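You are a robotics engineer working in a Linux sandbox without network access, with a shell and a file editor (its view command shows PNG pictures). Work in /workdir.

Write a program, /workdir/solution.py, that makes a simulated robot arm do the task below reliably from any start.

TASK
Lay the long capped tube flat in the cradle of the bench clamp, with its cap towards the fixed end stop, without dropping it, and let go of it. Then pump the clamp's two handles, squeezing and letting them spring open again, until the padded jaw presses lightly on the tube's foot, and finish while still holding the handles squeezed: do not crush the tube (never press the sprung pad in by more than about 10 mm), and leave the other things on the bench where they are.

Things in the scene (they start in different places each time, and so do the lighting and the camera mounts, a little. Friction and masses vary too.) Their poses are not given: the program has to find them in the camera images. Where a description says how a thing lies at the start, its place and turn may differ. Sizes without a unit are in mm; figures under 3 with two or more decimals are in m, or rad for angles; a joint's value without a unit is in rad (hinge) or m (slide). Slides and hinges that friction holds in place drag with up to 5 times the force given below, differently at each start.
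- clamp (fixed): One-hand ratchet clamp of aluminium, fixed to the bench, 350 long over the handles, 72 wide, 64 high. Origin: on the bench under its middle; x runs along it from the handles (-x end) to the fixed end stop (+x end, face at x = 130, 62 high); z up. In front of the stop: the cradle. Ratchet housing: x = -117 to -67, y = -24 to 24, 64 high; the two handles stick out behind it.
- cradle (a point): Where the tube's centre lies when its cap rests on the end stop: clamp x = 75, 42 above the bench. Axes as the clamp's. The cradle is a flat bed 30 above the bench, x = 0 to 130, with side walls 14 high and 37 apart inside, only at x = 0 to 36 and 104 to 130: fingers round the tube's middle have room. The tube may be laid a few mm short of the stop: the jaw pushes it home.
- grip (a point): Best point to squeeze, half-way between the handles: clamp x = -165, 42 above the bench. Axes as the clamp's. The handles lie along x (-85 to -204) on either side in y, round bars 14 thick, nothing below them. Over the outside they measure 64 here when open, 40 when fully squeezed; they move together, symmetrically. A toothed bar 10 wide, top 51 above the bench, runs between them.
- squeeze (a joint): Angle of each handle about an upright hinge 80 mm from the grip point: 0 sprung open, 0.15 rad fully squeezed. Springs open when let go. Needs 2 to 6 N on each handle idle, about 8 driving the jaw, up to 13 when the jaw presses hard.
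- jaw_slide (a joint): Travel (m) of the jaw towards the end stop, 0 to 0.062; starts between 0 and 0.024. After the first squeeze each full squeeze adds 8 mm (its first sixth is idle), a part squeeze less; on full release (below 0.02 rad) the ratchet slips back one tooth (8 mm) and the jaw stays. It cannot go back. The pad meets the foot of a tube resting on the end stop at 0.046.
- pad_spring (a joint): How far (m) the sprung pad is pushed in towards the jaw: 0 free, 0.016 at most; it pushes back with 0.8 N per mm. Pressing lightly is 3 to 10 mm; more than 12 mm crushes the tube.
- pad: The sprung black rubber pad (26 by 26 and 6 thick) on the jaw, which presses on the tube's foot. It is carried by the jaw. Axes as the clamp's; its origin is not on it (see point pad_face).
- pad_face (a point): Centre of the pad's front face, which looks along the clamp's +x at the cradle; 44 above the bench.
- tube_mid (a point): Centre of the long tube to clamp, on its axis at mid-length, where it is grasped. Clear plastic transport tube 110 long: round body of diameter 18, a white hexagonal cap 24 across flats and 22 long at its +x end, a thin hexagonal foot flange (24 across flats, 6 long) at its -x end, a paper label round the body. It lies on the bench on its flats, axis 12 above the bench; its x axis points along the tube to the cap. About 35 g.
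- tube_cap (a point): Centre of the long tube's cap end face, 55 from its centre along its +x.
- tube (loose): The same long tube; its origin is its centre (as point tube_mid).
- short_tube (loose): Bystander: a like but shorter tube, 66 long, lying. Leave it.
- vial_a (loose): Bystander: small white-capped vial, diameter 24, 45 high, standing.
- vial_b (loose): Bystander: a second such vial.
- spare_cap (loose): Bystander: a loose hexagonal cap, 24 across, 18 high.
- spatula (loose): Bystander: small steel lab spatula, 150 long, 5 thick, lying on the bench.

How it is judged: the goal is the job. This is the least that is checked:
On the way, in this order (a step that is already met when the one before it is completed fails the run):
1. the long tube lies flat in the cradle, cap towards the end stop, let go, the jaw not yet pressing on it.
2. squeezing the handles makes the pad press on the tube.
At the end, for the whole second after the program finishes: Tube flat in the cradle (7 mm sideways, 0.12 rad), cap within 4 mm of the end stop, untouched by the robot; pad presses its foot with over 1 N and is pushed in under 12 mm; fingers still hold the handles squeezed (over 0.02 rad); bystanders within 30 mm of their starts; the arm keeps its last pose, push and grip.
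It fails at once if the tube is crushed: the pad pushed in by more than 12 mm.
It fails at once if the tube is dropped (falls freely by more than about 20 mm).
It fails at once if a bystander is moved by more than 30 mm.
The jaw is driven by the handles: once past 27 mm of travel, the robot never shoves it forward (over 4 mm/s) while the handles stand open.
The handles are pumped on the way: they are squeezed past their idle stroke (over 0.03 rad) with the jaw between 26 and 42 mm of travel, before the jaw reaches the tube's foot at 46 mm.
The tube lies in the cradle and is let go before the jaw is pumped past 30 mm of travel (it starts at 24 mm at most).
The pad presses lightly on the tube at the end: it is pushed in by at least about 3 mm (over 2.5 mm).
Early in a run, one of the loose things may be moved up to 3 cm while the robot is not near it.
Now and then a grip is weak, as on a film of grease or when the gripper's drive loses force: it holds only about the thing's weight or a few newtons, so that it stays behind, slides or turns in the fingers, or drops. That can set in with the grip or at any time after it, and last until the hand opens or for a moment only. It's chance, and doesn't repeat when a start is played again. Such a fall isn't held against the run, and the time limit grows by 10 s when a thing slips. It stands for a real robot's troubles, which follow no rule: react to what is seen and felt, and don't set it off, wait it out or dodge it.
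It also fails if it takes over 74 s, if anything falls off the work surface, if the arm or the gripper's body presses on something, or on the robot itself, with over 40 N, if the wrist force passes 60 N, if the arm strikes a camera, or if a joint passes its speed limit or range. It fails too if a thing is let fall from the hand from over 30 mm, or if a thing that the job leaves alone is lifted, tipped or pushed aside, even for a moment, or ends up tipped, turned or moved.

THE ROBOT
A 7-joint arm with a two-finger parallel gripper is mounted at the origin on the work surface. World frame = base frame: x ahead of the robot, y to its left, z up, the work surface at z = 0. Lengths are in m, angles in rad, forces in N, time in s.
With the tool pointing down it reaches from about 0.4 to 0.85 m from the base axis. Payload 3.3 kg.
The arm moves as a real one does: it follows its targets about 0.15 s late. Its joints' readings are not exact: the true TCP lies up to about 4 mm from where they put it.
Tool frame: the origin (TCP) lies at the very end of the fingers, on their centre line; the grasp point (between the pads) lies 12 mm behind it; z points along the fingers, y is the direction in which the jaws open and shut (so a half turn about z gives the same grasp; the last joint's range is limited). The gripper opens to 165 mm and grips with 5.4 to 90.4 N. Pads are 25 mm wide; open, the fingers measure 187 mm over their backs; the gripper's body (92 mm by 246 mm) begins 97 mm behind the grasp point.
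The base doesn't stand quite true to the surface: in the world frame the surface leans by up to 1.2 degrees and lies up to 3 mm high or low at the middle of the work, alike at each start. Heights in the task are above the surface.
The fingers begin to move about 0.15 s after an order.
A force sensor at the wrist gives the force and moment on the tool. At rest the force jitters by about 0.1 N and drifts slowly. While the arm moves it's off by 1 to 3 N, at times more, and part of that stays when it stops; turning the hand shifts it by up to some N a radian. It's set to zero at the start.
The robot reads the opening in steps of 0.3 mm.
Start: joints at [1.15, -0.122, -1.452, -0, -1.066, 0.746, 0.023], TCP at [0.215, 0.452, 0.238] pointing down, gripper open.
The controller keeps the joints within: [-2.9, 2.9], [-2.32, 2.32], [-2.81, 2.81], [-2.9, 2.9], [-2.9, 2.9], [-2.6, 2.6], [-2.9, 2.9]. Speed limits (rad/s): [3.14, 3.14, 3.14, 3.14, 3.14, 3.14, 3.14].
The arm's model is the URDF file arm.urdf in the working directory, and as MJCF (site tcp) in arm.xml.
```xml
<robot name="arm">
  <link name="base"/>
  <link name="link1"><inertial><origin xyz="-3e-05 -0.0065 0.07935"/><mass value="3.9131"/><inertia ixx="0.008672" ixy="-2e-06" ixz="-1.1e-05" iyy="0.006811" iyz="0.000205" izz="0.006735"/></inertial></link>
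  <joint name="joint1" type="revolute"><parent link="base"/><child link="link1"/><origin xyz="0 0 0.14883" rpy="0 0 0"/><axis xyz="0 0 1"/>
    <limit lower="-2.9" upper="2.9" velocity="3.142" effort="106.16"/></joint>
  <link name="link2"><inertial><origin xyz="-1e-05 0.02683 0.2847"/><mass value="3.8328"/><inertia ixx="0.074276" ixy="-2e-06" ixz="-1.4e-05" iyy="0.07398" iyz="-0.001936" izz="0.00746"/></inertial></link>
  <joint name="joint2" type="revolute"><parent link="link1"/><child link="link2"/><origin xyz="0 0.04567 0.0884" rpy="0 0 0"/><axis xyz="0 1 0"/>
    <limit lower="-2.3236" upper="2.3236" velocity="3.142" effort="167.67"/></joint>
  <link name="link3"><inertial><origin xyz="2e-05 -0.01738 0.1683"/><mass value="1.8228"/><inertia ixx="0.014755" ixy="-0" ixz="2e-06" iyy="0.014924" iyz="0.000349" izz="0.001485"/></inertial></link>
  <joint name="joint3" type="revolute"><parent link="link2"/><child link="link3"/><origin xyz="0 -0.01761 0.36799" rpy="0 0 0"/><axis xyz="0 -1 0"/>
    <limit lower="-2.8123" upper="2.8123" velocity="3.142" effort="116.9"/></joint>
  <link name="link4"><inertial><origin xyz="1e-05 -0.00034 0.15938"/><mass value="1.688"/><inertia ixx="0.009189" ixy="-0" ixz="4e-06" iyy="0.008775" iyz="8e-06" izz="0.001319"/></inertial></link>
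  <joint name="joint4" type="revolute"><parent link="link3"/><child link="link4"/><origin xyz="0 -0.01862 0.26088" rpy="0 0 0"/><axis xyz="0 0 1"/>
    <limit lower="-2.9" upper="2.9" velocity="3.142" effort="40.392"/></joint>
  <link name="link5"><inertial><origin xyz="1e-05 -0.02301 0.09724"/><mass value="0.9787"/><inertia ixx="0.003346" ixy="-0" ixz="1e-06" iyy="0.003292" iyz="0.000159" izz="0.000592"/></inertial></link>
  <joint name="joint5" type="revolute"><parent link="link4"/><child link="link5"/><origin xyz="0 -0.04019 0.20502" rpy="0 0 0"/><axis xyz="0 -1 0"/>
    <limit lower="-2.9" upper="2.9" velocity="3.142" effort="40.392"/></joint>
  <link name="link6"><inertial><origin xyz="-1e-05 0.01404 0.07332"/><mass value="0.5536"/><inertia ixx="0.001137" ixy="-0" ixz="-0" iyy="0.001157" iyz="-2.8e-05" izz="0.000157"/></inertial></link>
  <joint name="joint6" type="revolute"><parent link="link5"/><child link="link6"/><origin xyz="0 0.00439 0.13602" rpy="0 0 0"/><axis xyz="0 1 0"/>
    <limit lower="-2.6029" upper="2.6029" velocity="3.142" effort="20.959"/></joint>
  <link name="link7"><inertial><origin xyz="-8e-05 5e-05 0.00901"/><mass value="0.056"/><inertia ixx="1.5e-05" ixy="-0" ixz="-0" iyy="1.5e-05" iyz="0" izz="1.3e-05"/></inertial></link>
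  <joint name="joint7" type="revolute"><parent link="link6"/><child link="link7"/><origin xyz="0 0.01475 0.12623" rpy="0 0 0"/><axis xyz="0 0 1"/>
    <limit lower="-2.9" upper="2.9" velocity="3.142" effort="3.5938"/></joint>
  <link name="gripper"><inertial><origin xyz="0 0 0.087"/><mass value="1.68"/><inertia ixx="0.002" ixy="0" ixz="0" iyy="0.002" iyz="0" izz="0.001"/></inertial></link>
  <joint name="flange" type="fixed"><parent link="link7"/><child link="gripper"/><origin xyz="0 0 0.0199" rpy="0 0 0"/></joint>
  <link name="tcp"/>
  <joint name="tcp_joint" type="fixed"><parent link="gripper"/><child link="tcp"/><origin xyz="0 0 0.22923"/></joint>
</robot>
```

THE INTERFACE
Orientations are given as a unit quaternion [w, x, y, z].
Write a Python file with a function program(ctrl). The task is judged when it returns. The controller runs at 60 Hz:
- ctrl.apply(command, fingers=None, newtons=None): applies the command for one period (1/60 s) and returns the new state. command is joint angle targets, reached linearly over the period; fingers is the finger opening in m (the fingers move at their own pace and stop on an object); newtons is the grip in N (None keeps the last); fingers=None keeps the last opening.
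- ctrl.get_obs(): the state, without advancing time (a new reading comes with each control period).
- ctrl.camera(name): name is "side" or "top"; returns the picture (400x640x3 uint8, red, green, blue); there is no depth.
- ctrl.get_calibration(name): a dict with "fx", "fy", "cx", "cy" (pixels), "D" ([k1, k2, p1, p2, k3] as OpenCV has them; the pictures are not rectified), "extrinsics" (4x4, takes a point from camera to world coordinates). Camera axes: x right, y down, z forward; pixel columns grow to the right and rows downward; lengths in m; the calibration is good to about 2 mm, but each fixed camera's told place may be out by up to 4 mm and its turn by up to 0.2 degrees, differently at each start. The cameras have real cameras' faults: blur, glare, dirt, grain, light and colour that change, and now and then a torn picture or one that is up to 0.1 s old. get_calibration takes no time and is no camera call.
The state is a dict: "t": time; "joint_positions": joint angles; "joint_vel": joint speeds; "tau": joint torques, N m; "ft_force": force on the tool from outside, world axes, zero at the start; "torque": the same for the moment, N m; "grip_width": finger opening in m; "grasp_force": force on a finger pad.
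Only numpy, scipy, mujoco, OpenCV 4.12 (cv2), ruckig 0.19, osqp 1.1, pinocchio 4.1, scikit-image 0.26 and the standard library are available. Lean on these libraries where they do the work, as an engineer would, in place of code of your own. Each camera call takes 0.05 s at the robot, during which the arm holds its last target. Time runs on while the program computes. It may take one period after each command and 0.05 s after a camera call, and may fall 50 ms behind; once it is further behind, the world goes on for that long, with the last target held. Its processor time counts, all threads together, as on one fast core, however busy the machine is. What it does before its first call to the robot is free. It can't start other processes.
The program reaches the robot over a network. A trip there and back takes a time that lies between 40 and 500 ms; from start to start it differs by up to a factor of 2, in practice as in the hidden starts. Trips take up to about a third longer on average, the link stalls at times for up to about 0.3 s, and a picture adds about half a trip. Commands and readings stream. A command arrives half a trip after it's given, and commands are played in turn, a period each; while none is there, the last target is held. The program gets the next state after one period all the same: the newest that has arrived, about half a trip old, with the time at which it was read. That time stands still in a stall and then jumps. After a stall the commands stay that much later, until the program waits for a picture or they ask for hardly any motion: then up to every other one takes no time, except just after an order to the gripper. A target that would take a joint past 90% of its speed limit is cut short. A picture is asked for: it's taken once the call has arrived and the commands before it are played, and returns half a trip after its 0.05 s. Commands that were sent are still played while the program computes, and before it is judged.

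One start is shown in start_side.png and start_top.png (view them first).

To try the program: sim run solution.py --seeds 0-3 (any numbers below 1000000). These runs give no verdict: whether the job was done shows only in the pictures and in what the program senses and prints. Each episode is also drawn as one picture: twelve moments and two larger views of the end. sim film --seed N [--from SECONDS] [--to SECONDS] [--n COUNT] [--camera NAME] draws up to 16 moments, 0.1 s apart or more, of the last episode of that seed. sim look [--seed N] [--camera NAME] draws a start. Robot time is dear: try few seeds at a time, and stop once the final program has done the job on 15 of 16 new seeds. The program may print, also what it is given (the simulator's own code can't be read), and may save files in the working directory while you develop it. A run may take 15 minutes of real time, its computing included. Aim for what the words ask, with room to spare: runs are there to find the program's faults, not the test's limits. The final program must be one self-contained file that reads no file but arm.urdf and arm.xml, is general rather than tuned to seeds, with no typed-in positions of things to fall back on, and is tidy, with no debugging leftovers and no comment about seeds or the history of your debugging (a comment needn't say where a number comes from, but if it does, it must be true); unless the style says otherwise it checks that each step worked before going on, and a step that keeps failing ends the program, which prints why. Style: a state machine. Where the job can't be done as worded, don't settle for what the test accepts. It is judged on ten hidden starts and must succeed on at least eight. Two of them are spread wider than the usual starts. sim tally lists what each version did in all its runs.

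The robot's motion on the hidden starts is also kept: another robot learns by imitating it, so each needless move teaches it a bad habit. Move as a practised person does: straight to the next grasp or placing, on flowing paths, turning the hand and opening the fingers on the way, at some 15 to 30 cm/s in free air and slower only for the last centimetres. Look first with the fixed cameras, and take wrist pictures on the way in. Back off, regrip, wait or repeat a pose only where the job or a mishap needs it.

View /workdir/start_side.png

View /workdir/start_top.png

```bash
cd /workdir; ls -la; cat arm.xml; sim --help; sim run --help; sim film --help; sim look --help; nproc
```

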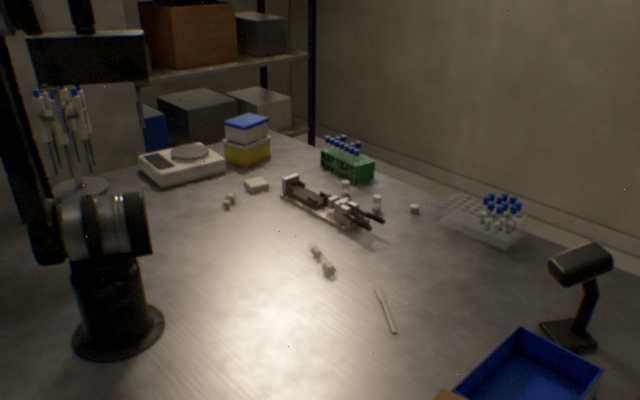

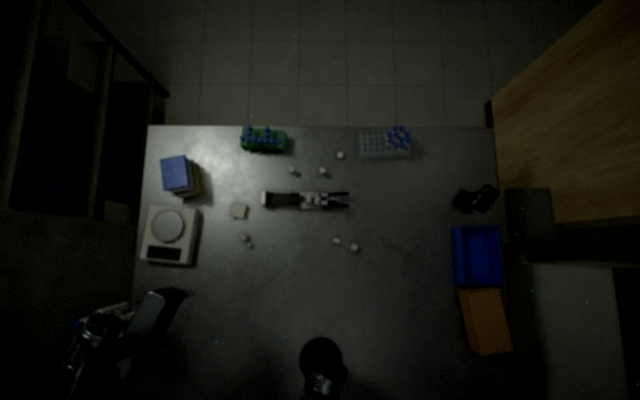

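```text
total 652
drwxr-xr-x  3 agent agent   4096 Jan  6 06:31 .
drwxr-xr-x 23 root  root    4096 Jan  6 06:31 ..
-rw-r--r--  1 agent agent   3474 Jan  1  1970 arm.urdf
-rw-r--r--  1 agent agent   2413 Jan  1  1970 arm.xml
drwxr-xr-x  2 agent agent   4096 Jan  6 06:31 pics
-rw-r--r--  1 agent agent 327098 Jan  1  1970 start_side.png
-rw-r--r--  1 agent agent 316399 Jan  1  1970 start_top.png
<mujoco model="arm">
  <compiler angle="radian" eulerseq="XYZ"/>
  <worldbody>
    <body name="link1" pos="0 0 0.14883" euler="0 0 0">
      <joint name="joint1" axis="0 0 1" range="-2.9 2.9" armature="0.672"/>
      <inertial pos="-3e-05 -0.0065 0.07935" mass="3.9131" fullinertia="0.008672 0.006811 0.006735 -2e-06 -1.1e-05 0.000205"/>
      <body name="link2" pos="0 0.04567 0.0884" euler="0 0 0">
        <joint name="joint2" axis="0 1 0" range="-2.3236 2.3236" armature="1.05"/>
        <inertial pos="-1e-05 0.02683 0.2847" mass="3.8328" fullinertia="0.074276 0.07398 0.00746 -2e-06 -1.4e-05 -0.001936"/>
        <body name="link3" pos="0 -0.01761 0.36799" euler="0 0 0">
          <joint name="joint3" axis="0 -1 0" range="-2.8123 2.8123" armature="0.514"/>
          <inertial pos="2e-05 -0.01738 0.1683" mass="1.8228" fullinertia="0.014755 0.014924 0.001485 -0 2e-06 0.000349"/>
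          <body name="link4" pos="0 -0.01862 0.26088" euler="0 0 0">
            <joint name="joint4" axis="0 0 1" range="-2.9 2.9" armature="0.079"/>
            <inertial pos="1e-05 -0.00034 0.15938" mass="1.688" fullinertia="0.009189 0.008775 0.001319 -0 4e-06 8e-06"/>
            <body name="link5" pos="0 -0.04019 0.20502" euler="0 0 0">
              <joint name="joint5" axis="0 -1 0" range="-2.9 2.9" armature="0.0869"/>
              <inertial pos="1e-05 -0.02301 0.09724" mass="0.9787" fullinertia="0.003346 0.003292 0.000592 -0 1e-06 0.000159"/>
              <body name="link6" pos="0 0.00439 0.13602" euler="0 0 0">
                <joint name="joint6" axis="0 1 0" range="-2.6029 2.6029" armature="0.0418"/>
                <inertial pos="-1e-05 0.01404 0.07332" mass="0.5536" fullinertia="0.001137 0.001157 0.000157 -0 -0 -2.8e-05"/>
                <body name="link7" pos="0 0.01475 0.12623" euler="0 0 0">
                  <joint name="joint7" axis="0 0 1" range="-2.9 2.9" armature="0.0065"/>
                  <inertial pos="-8e-05 5e-05 0.00901" mass="0.056" fullinertia="1.5e-05 1.5e-05 1.3e-05 -0 -0 0"/>
                  <body name="gripper" pos="0 0 0.0199" euler="0 0 0">
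                    <inertial pos="0 0 0.087" mass="1.68" diaginertia="0.002 0.002 0.001"/>
                    <site name="tcp" pos="0 0 0.22923"/>
                  </body>
                </body>
              </body>
            </body>
          </body>
        </body>
      </body>
    </body>
  </worldbody>
</mujoco>usage: sim [-h] {run,look,film,tally} ...

positional arguments:
  {run,look,film,tally}

options:
  -h, --help            show this help message and exit
usage: sim run [-h] [--seeds SEEDS] [--film] program

positional arguments:
  program

options:
  -h, --help     show this help message and exit
  --seeds SEEDS
  --film
usage: sim film [-h] [--seed SEED] [--from START] [--to STOP] [--n N]
                [--camera CAMERA]

options:
  -h, --help       show this help message and exit
  --seed SEED
  --from START
  --to STOP
  --n N
  --camera CAMERA
usage: sim look [-h] [--seed SEED] [--camera CAMERA]

options:
  -h, --help       show this help message and exit
  --seed SEED
  --camera CAMERA
4
```

```bash
cd /workdir; mkdir -p data; cat > grab.py <<'E'
import numpy as np, time, pickle, os, glob
def program(ctrl):
    d={'cal':{n:ctrl.get_calibration(n) for n in('side','top')},'side':[],'top':[]}
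    s=ctrl.get_obs(); print(s)
    for i in range(4):
        for n in('side','top'):
            d[n].append(ctrl.camera(n)); print(n,ctrl.get_obs()['t'],end='; ')
    print(d['cal'])
    k=len(glob.glob('/workdir/data/g*.pkl'))
    name='/workdir/data/g_%.5f.pkl'%d['cal']['top']['extrinsics'][0][3]
    pickle.dump(d,open(name,'wb')); print(name)
E
time sim run grab.py --seeds 0-1; ls pics data; sim look --seed 2; ls pics
```

```text
seed 0: ran (2.68 s)
  peaks (forces smoothed over 0.04 s; joint_speed as a share of its limit): {'wrist_N': 0.01, 'joint_speed': 0.0}
  printed:
    {'t': 0.0, 'joint_positions': array([ 1.15026183, -0.12015739, -1.45201622,  0.00156907, -1.06708467,
            0.74702394,  0.02446892]), 'joint_vel': array([-0.00314915, -0.00134942, -0.00232176, -0.00015133,  0.00145118,
            0.00658828,  0.00034618]), 'tau': array([ 2.20624756e+00, -2.22571828e+01,  3.08894920e+01, -8.90214672e-01,
            2.52340322e+00,  2.71341512e-02,  2.80016039e-02]), 'ft_force': array([0., 0., 0.]), 'torque': array([-0.00153683, -0.00099408, -0.00231163]), 'grasp_force': 0.0, 'grip_width': 0.16523}
    side 0.1333; top 0.2667; side 0.475; top 0.6583; side 0.825; top 1.0083; side 1.175; top 1.3333; {'side': {'fx': 504.2222222222223, 'fy': 504.2222222222223, 'cx': 333.5, 'cy': 211.38888888888889, 'D': array([-0.0024,  0.    ,  0.    ,  0.    ,  0.    ]), 'extrinsics': array([[ 0.69216244, -0.31494984,  0.649398  , -0.23173332],
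           [-0.72119187, -0.33692809,  0.60527824, -0.79102959],
           [ 0.02816815, -0.88729142, -0.46034823,  0.64814751],
           [ 0.        ,  0.        ,  0.        ,  1.        ]])}, 'top': {'fx': 291.11111111111114, 'fy': 291.11111111111114, 'cx': 322.74444444444447, 'cy': 202.83333333333334, 'D': array([0., 0., 0., 0., 0.]), 'extrinsics': array([[-6.00188321e-03, -9.84371462e-01,  1.76002278e-01,
             3.97955659e-01],
           [-9.99918612e-01,  3.92627941e-03, -1.21389186e-02,
             5.47361208e-04],
           [ 1.12581709e-02, -1.76060810e-01, -9.84314911e-01,
             1.18129680e+00],
           [ 0.00000000e+00,  0.00000000e+00,  0.00000000e+00,
             1.00000000e+00]])}}
    /workdir/data/g_0.39796.pkl
seed 1: ran (2.52 s)
  peaks (forces smoothed over 0.04 s; joint_speed as a share of its limit): {'wrist_N': 0.01, 'joint_speed': 0.0}
  printed:
    {'t': 0.0, 'joint_positions': array([ 1.15028078, -0.12014003, -1.45204264,  0.00155021, -1.06707932,
            0.74707405,  0.02443147]), 'joint_vel': array([-0.00268531, -0.00017142,  0.00372999,  0.00259275,  0.00184934,
            0.00418057,  0.00125493]), 'tau': array([ 2.20700123e+00, -2.22515748e+01,  3.08921880e+01, -8.83538947e-01,
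            2.52839877e+00,  2.92880250e-02,  2.79137974e-02]), 'ft_force': array([0., 0., 0.]), 'torque': array([ 0.00228114, -0.00521915,  0.00154414]), 'grasp_force': 0.0, 'grip_width': 0.16523}
    side 0.1167; top 0.275; side 0.4333; top 0.5833; side 0.7333; top 0.8833; side 1.0333; top 1.1833; {'side': {'fx': 504.2222222222223, 'fy': 504.2222222222223, 'cx': 333.5, 'cy': 211.38888888888889, 'D': array([-0.0024,  0.    ,  0.    ,  0.    ,  0.    ]), 'extrinsics': array([[ 0.68065368, -0.34753372,  0.64492704, -0.23245894],
           [-0.73258991, -0.31717066,  0.60225808, -0.77636026],
           [-0.00475306, -0.88239622, -0.47048307,  0.66217811],
           [ 0.        ,  0.        ,  0.        ,  1.        ]])}, 'top': {'fx': 291.11111111111114, 'fy': 291.11111111111114, 'cx': 322.74444444444447, 'cy': 202.83333333333334, 'D': array([0., 0., 0., 0., 0.]), 'extrinsics': array([[-0.02000991, -0.98265381,  0.18436674,  0.38254632],
           [-0.99978034,  0.01851641, -0.00981903,  0.0105761 ],
           [ 0.00623489, -0.18452272, -0.98280847,  1.2035957 ],
           [ 0.        ,  0.        ,  0.        ,  1.        ]])}}
    /workdir/data/g_0.38255.pkl
2 run
data:
g_0.38255.pkl
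g_0.39796.pkl

pics:
picture: /workdir/pics/look_1.png
look_1.png

real	0m7.520s
user	0m0.027s
sys	0m0.011s
```

```bash
cd /workdir; cat > view.py <<'E'
import pickle,sys,cv2,numpy as np
def view(fs,out):
    rows=[]
    for f in fs:
        d=pickle.load(open(f,'rb'))
        t=np.mean(d['top'],0)[120:320,190:450]; s=np.mean(d['side'],0)[130:330,200:460]
        t=(t/np.percentile(t,99.8)).clip(0,1)**.8*255
        rows.append(np.hstack([cv2.resize(x.astype(np.uint8),None,fx=3.6,fy=3.6,interpolation=cv2.INTER_CUBIC) for x in(t,s)]))
    cv2.imwrite(out,np.vstack(rows)[...,::-1])
view(sys.argv[1:],'v.png')
E
python view.py data/*.pkl; sim tally
```

View /workdir/v.png

View /workdir/pics/look_1.png

```text
version 1, grab.py: 2 runs, on seeds 0-1; peak wrist force 0 N, highest fall 0 mm, largest shift of a thing to be left alone 0 mm
The program as it stands hasn't run.
```

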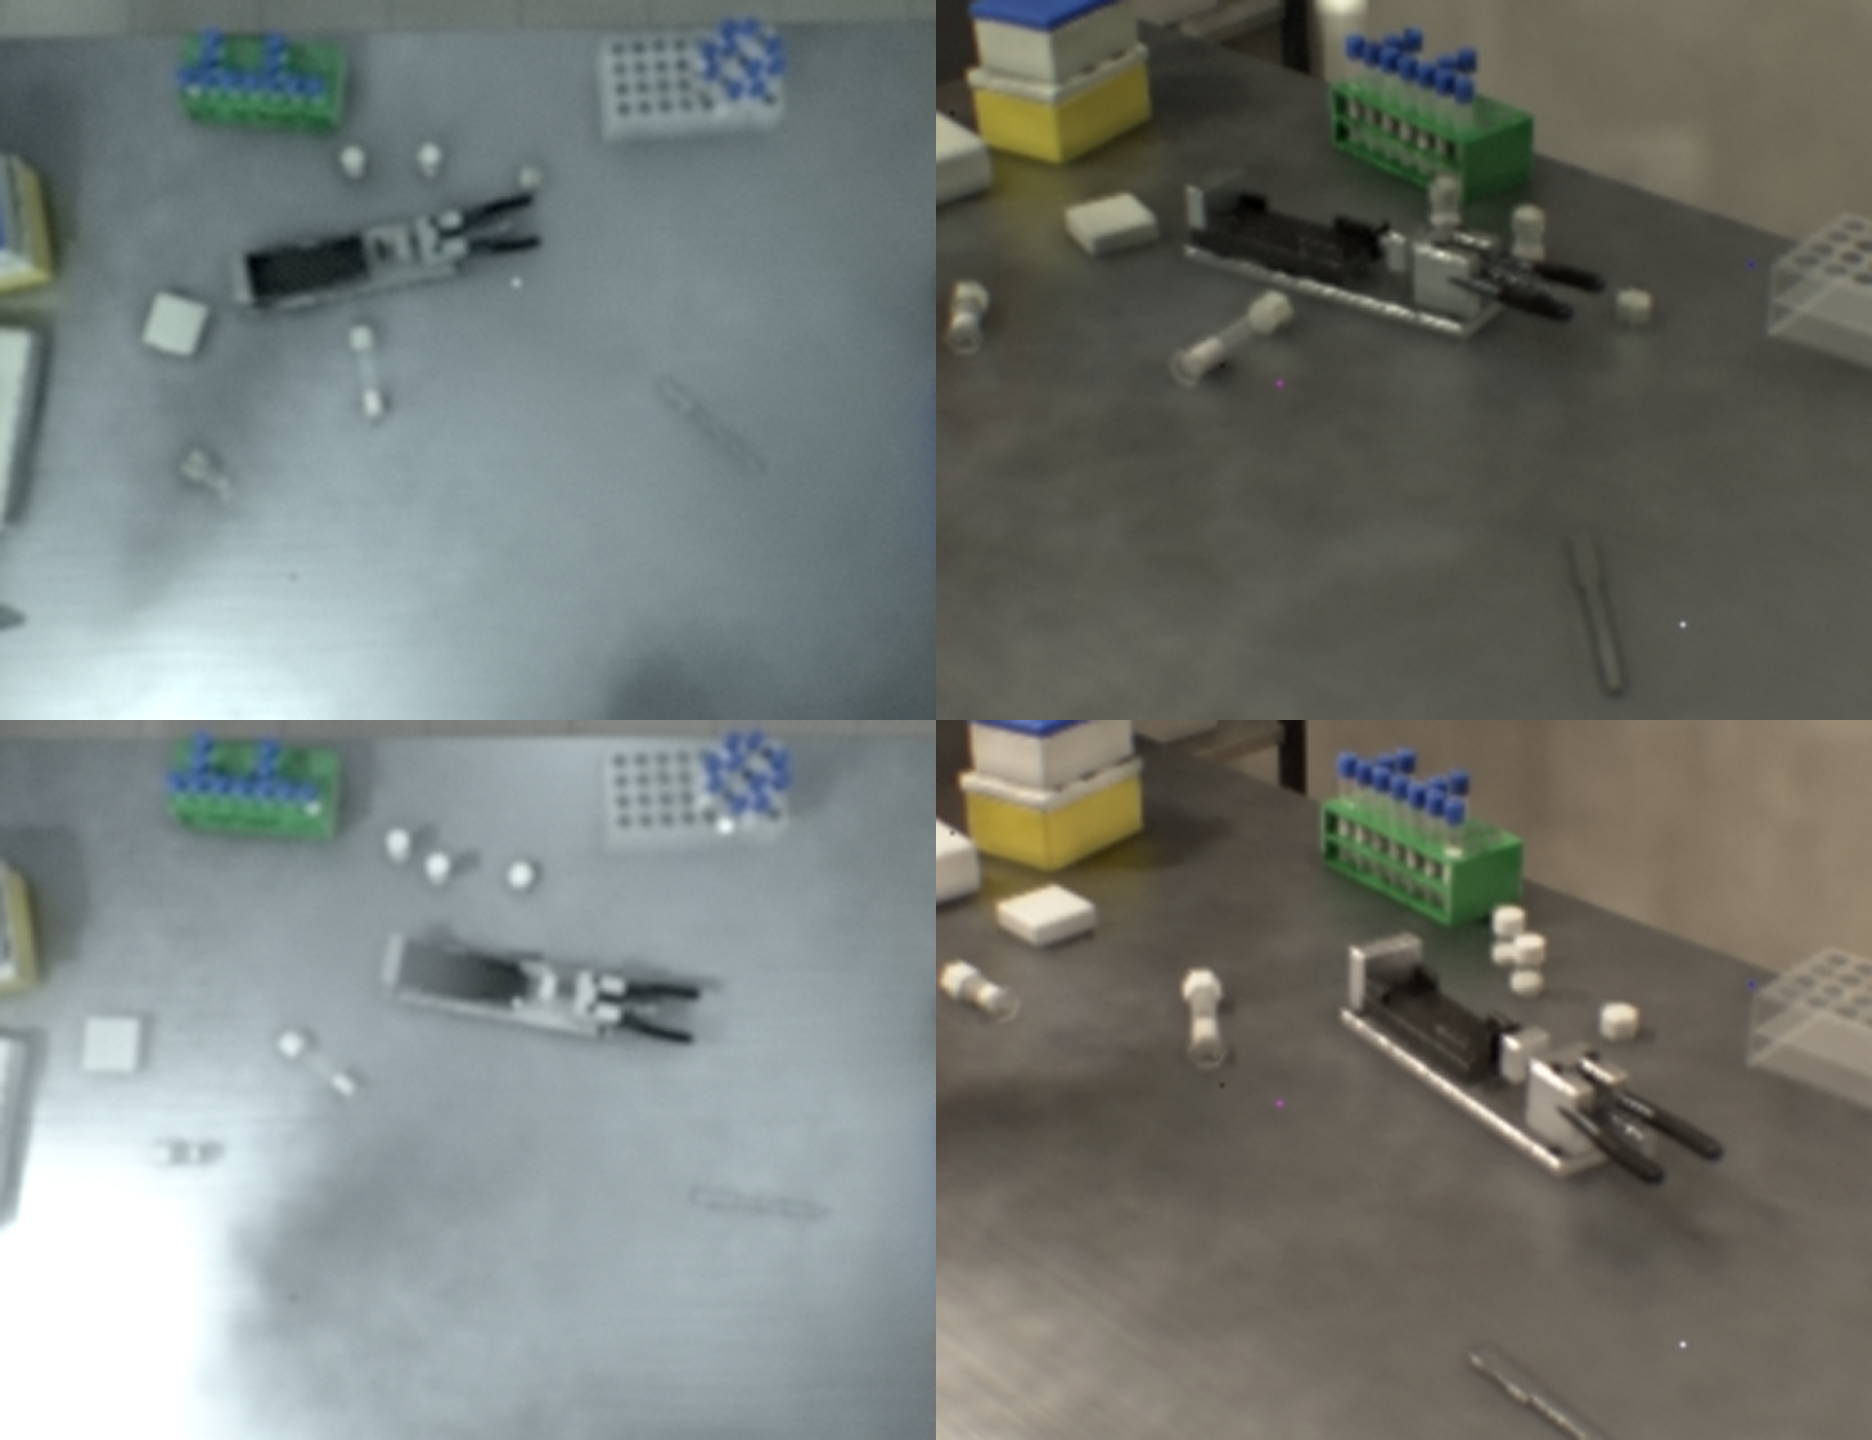

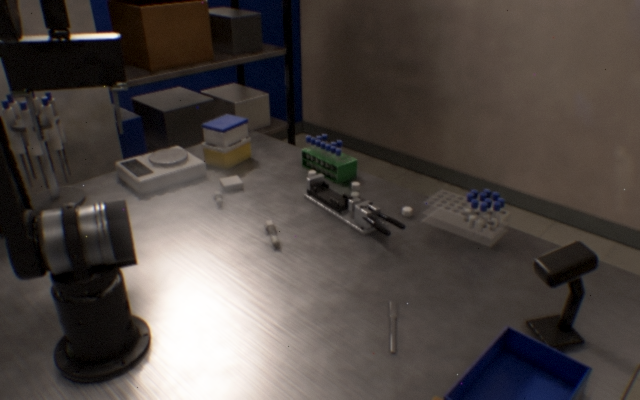

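```bash
cd /workdir; cat > grab.py <<'E'
import numpy as np, pickle, glob
def program(ctrl):
    d={'cal':{n:ctrl.get_calibration(n) for n in('side','top')},'side':[],'top':[]}
    for i in range(3):
        for n in('side','top'):
            d[n].append(ctrl.camera(n))
    name='/workdir/data/g_%.5f.pkl'%d['cal']['top']['extrinsics'][0][3]
    pickle.dump(d,open(name,'wb')); print(name,ctrl.get_obs()['t'])
E
mv data/g_0.39796.pkl data/s00.pkl; mv data/g_0.38255.pkl data/s01.pkl
sim run grab.py --seeds 2-23 > log.txt; python - <<'E'
import re,os
t=open('log.txt').read()
for s,f,tt in re.findall(r'seed (\d+):.*?(/workdir/data/g_\S+) (\S+)',t,re.S):
    os.rename(f,'data/s%02d.pkl'%int(s)); print(s,tt,end='; ')
E
tail -5 log.txt; ls pics
cat > mont.py <<'E'
import pickle,sys,cv2,numpy as np
def view(fs,out):
    T=[]
    for f in fs:
        d=pickle.load(open(f,'rb'))
        t=np.mean(d['top'],0)[140:290,210:430]; s=np.mean(d['side'],0)[150:300,210:450]
        t=(t/np.percentile(t,99.8)).clip(0,1)**.8*255
        x=np.hstack([cv2.resize(x.astype(np.uint8),None,fx=2.15,fy=2.15,interpolation=cv2.INTER_CUBIC) for x in(t,s)])
        cv2.putText(x,f[-7:-4],(5,20),0,.7,(255,0,0),2);T.append(x)
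    cv2.imwrite(out,np.vstack([np.hstack(T[i:i+2]) for i in range(0,len(T),2)])[...,::-1])
view(sys.argv[2:],sys.argv[1])
E
python mont.py v.png data/s0[2-9].pkl data/s1[01].pkl; python mont.py v2.png data/s1[2-9].pkl data/s2*.pkl
```

View /workdir/v.png

View /workdir/v2.png

```text
2 1.1917; 3 0.9667; 4 1.0583; 5 1.225; 6 0.95; 7 0.8417; 8 0.8833; 9 1.0583; 10 1.2917; 11 1.1; 12 1.0; 13 0.8583; 14 1.0583; 15 0.9417; 16 1.325; 17 1.0333; 18 0.8583; 19 1.425; 20 0.9417; 21 1.1583; 22 0.8083; 23 1.175; seed 23: ran (2.53 s)
  peaks (forces smoothed over 0.04 s; joint_speed as a share of its limit): {'wrist_N': 0.01, 'joint_speed': 0.0}
  printed:
    /workdir/data/g_0.40434.pkl 1.175
22 run
look_1.png
```

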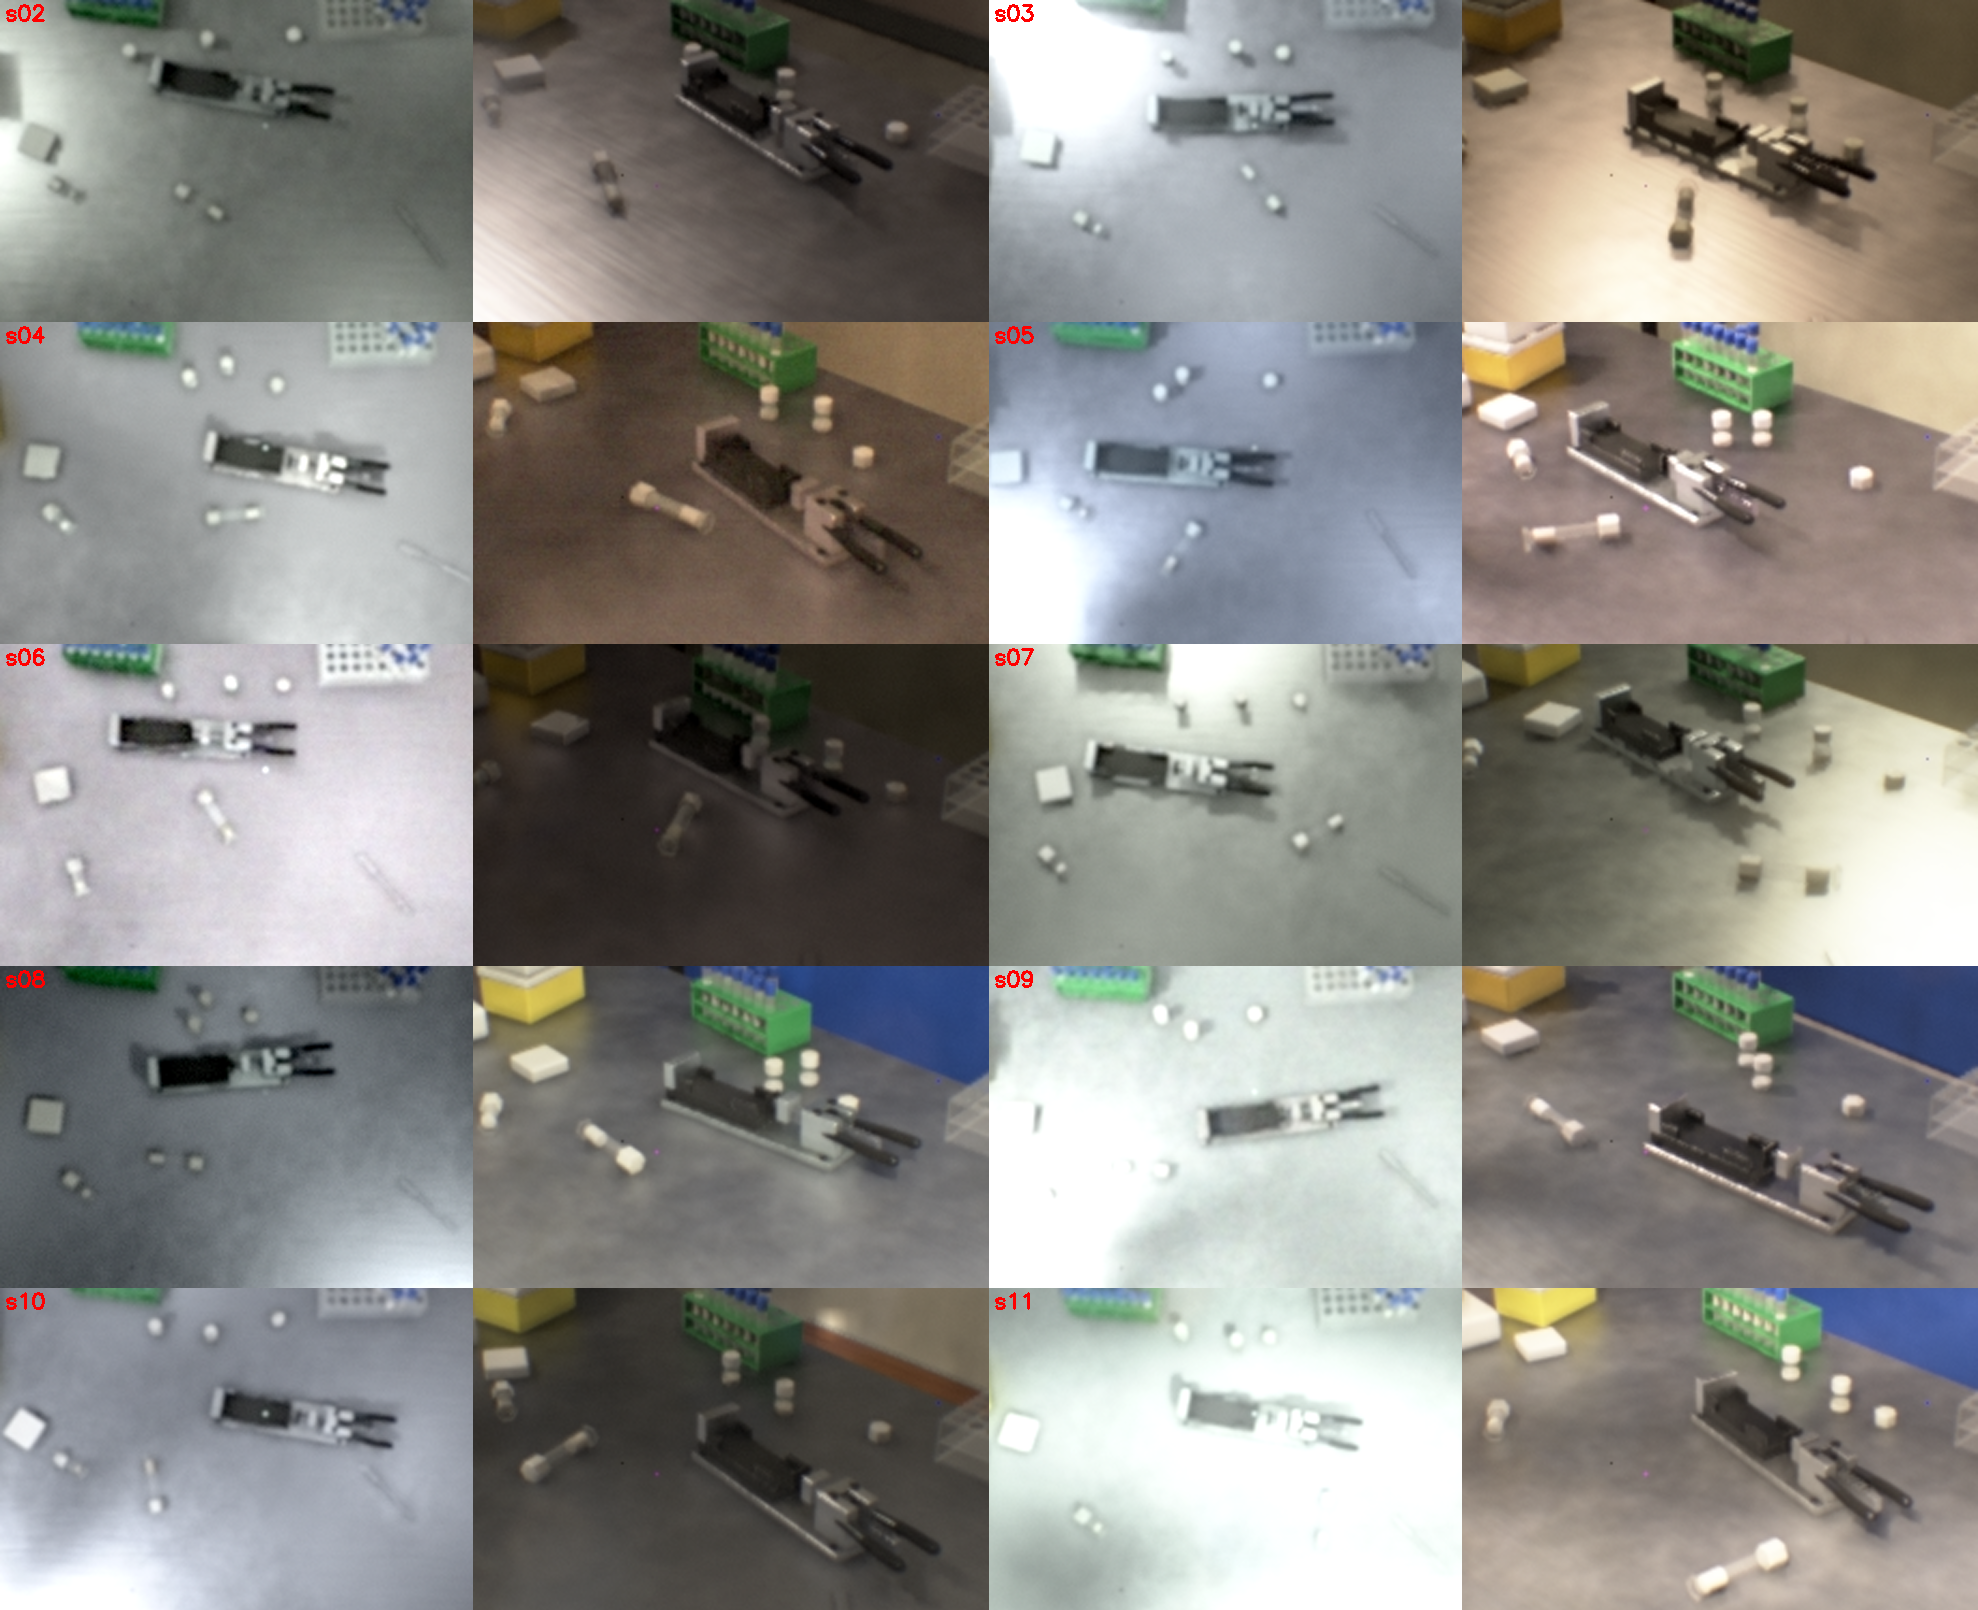

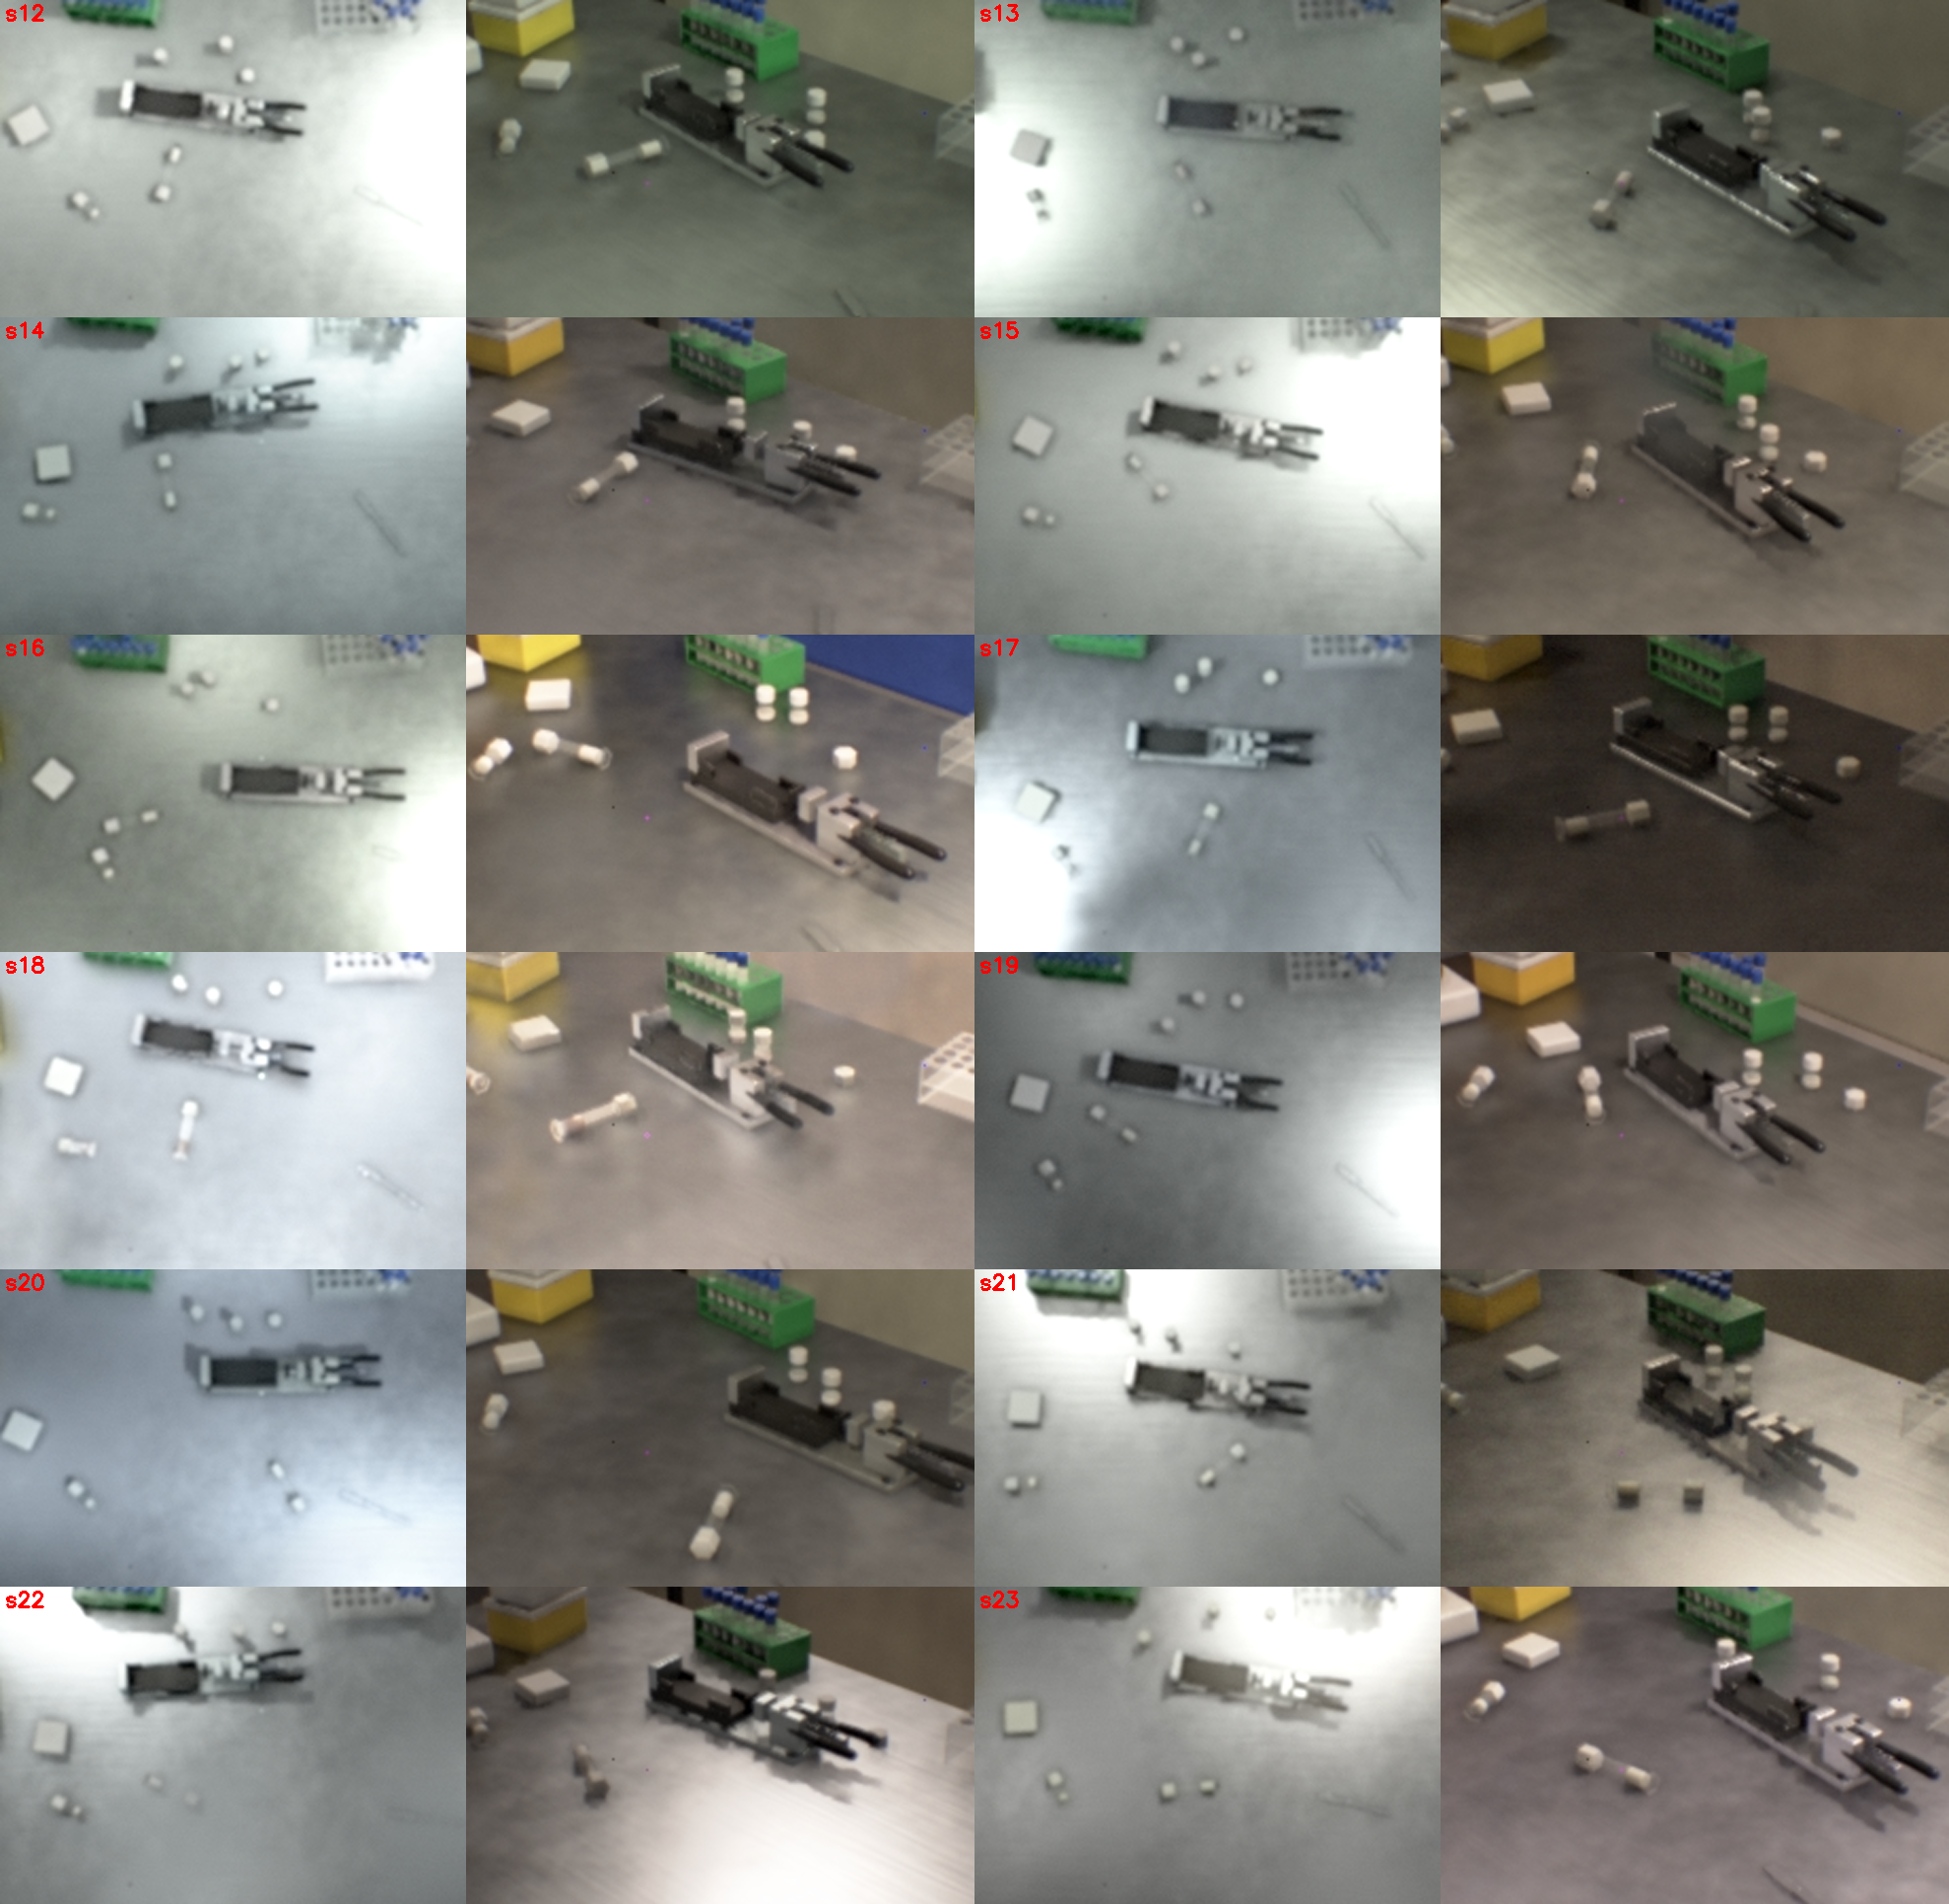

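```bash
cd /workdir; sim film --seed 5 --n 1; sim film --seed 5 --n 1 --camera foo; python - <<'E'
import pickle,cv2,numpy as np
T=[]
for s,(x,y) in ((5,(250,180)),(16,(305,188)),(0,(305,180)),(8,(290,183)),(22,(290,175)),(9,(288,200))):
    d=pickle.load(open('data/s%02d.pkl'%s,'rb'))
    im=np.mean(d['side'],0)[y:y+80,x:x+135]; im=(im/np.percentile(im,99.5)).clip(0,1)**.6*255
    T.append(cv2.resize(im.astype(np.uint8),None,fx=7,fy=7,interpolation=cv2.INTER_LANCZOS4))
cv2.imwrite('v.png',np.vstack([np.hstack(T[i:i+2]) for i in range(0,6,2)])[...,::-1])
E
ls pics
```

View /workdir/v.png

```text
picture: /workdir/pics/part_0_5.png
look_1.png
part_0_5.png
refused: cameras: side, top
```

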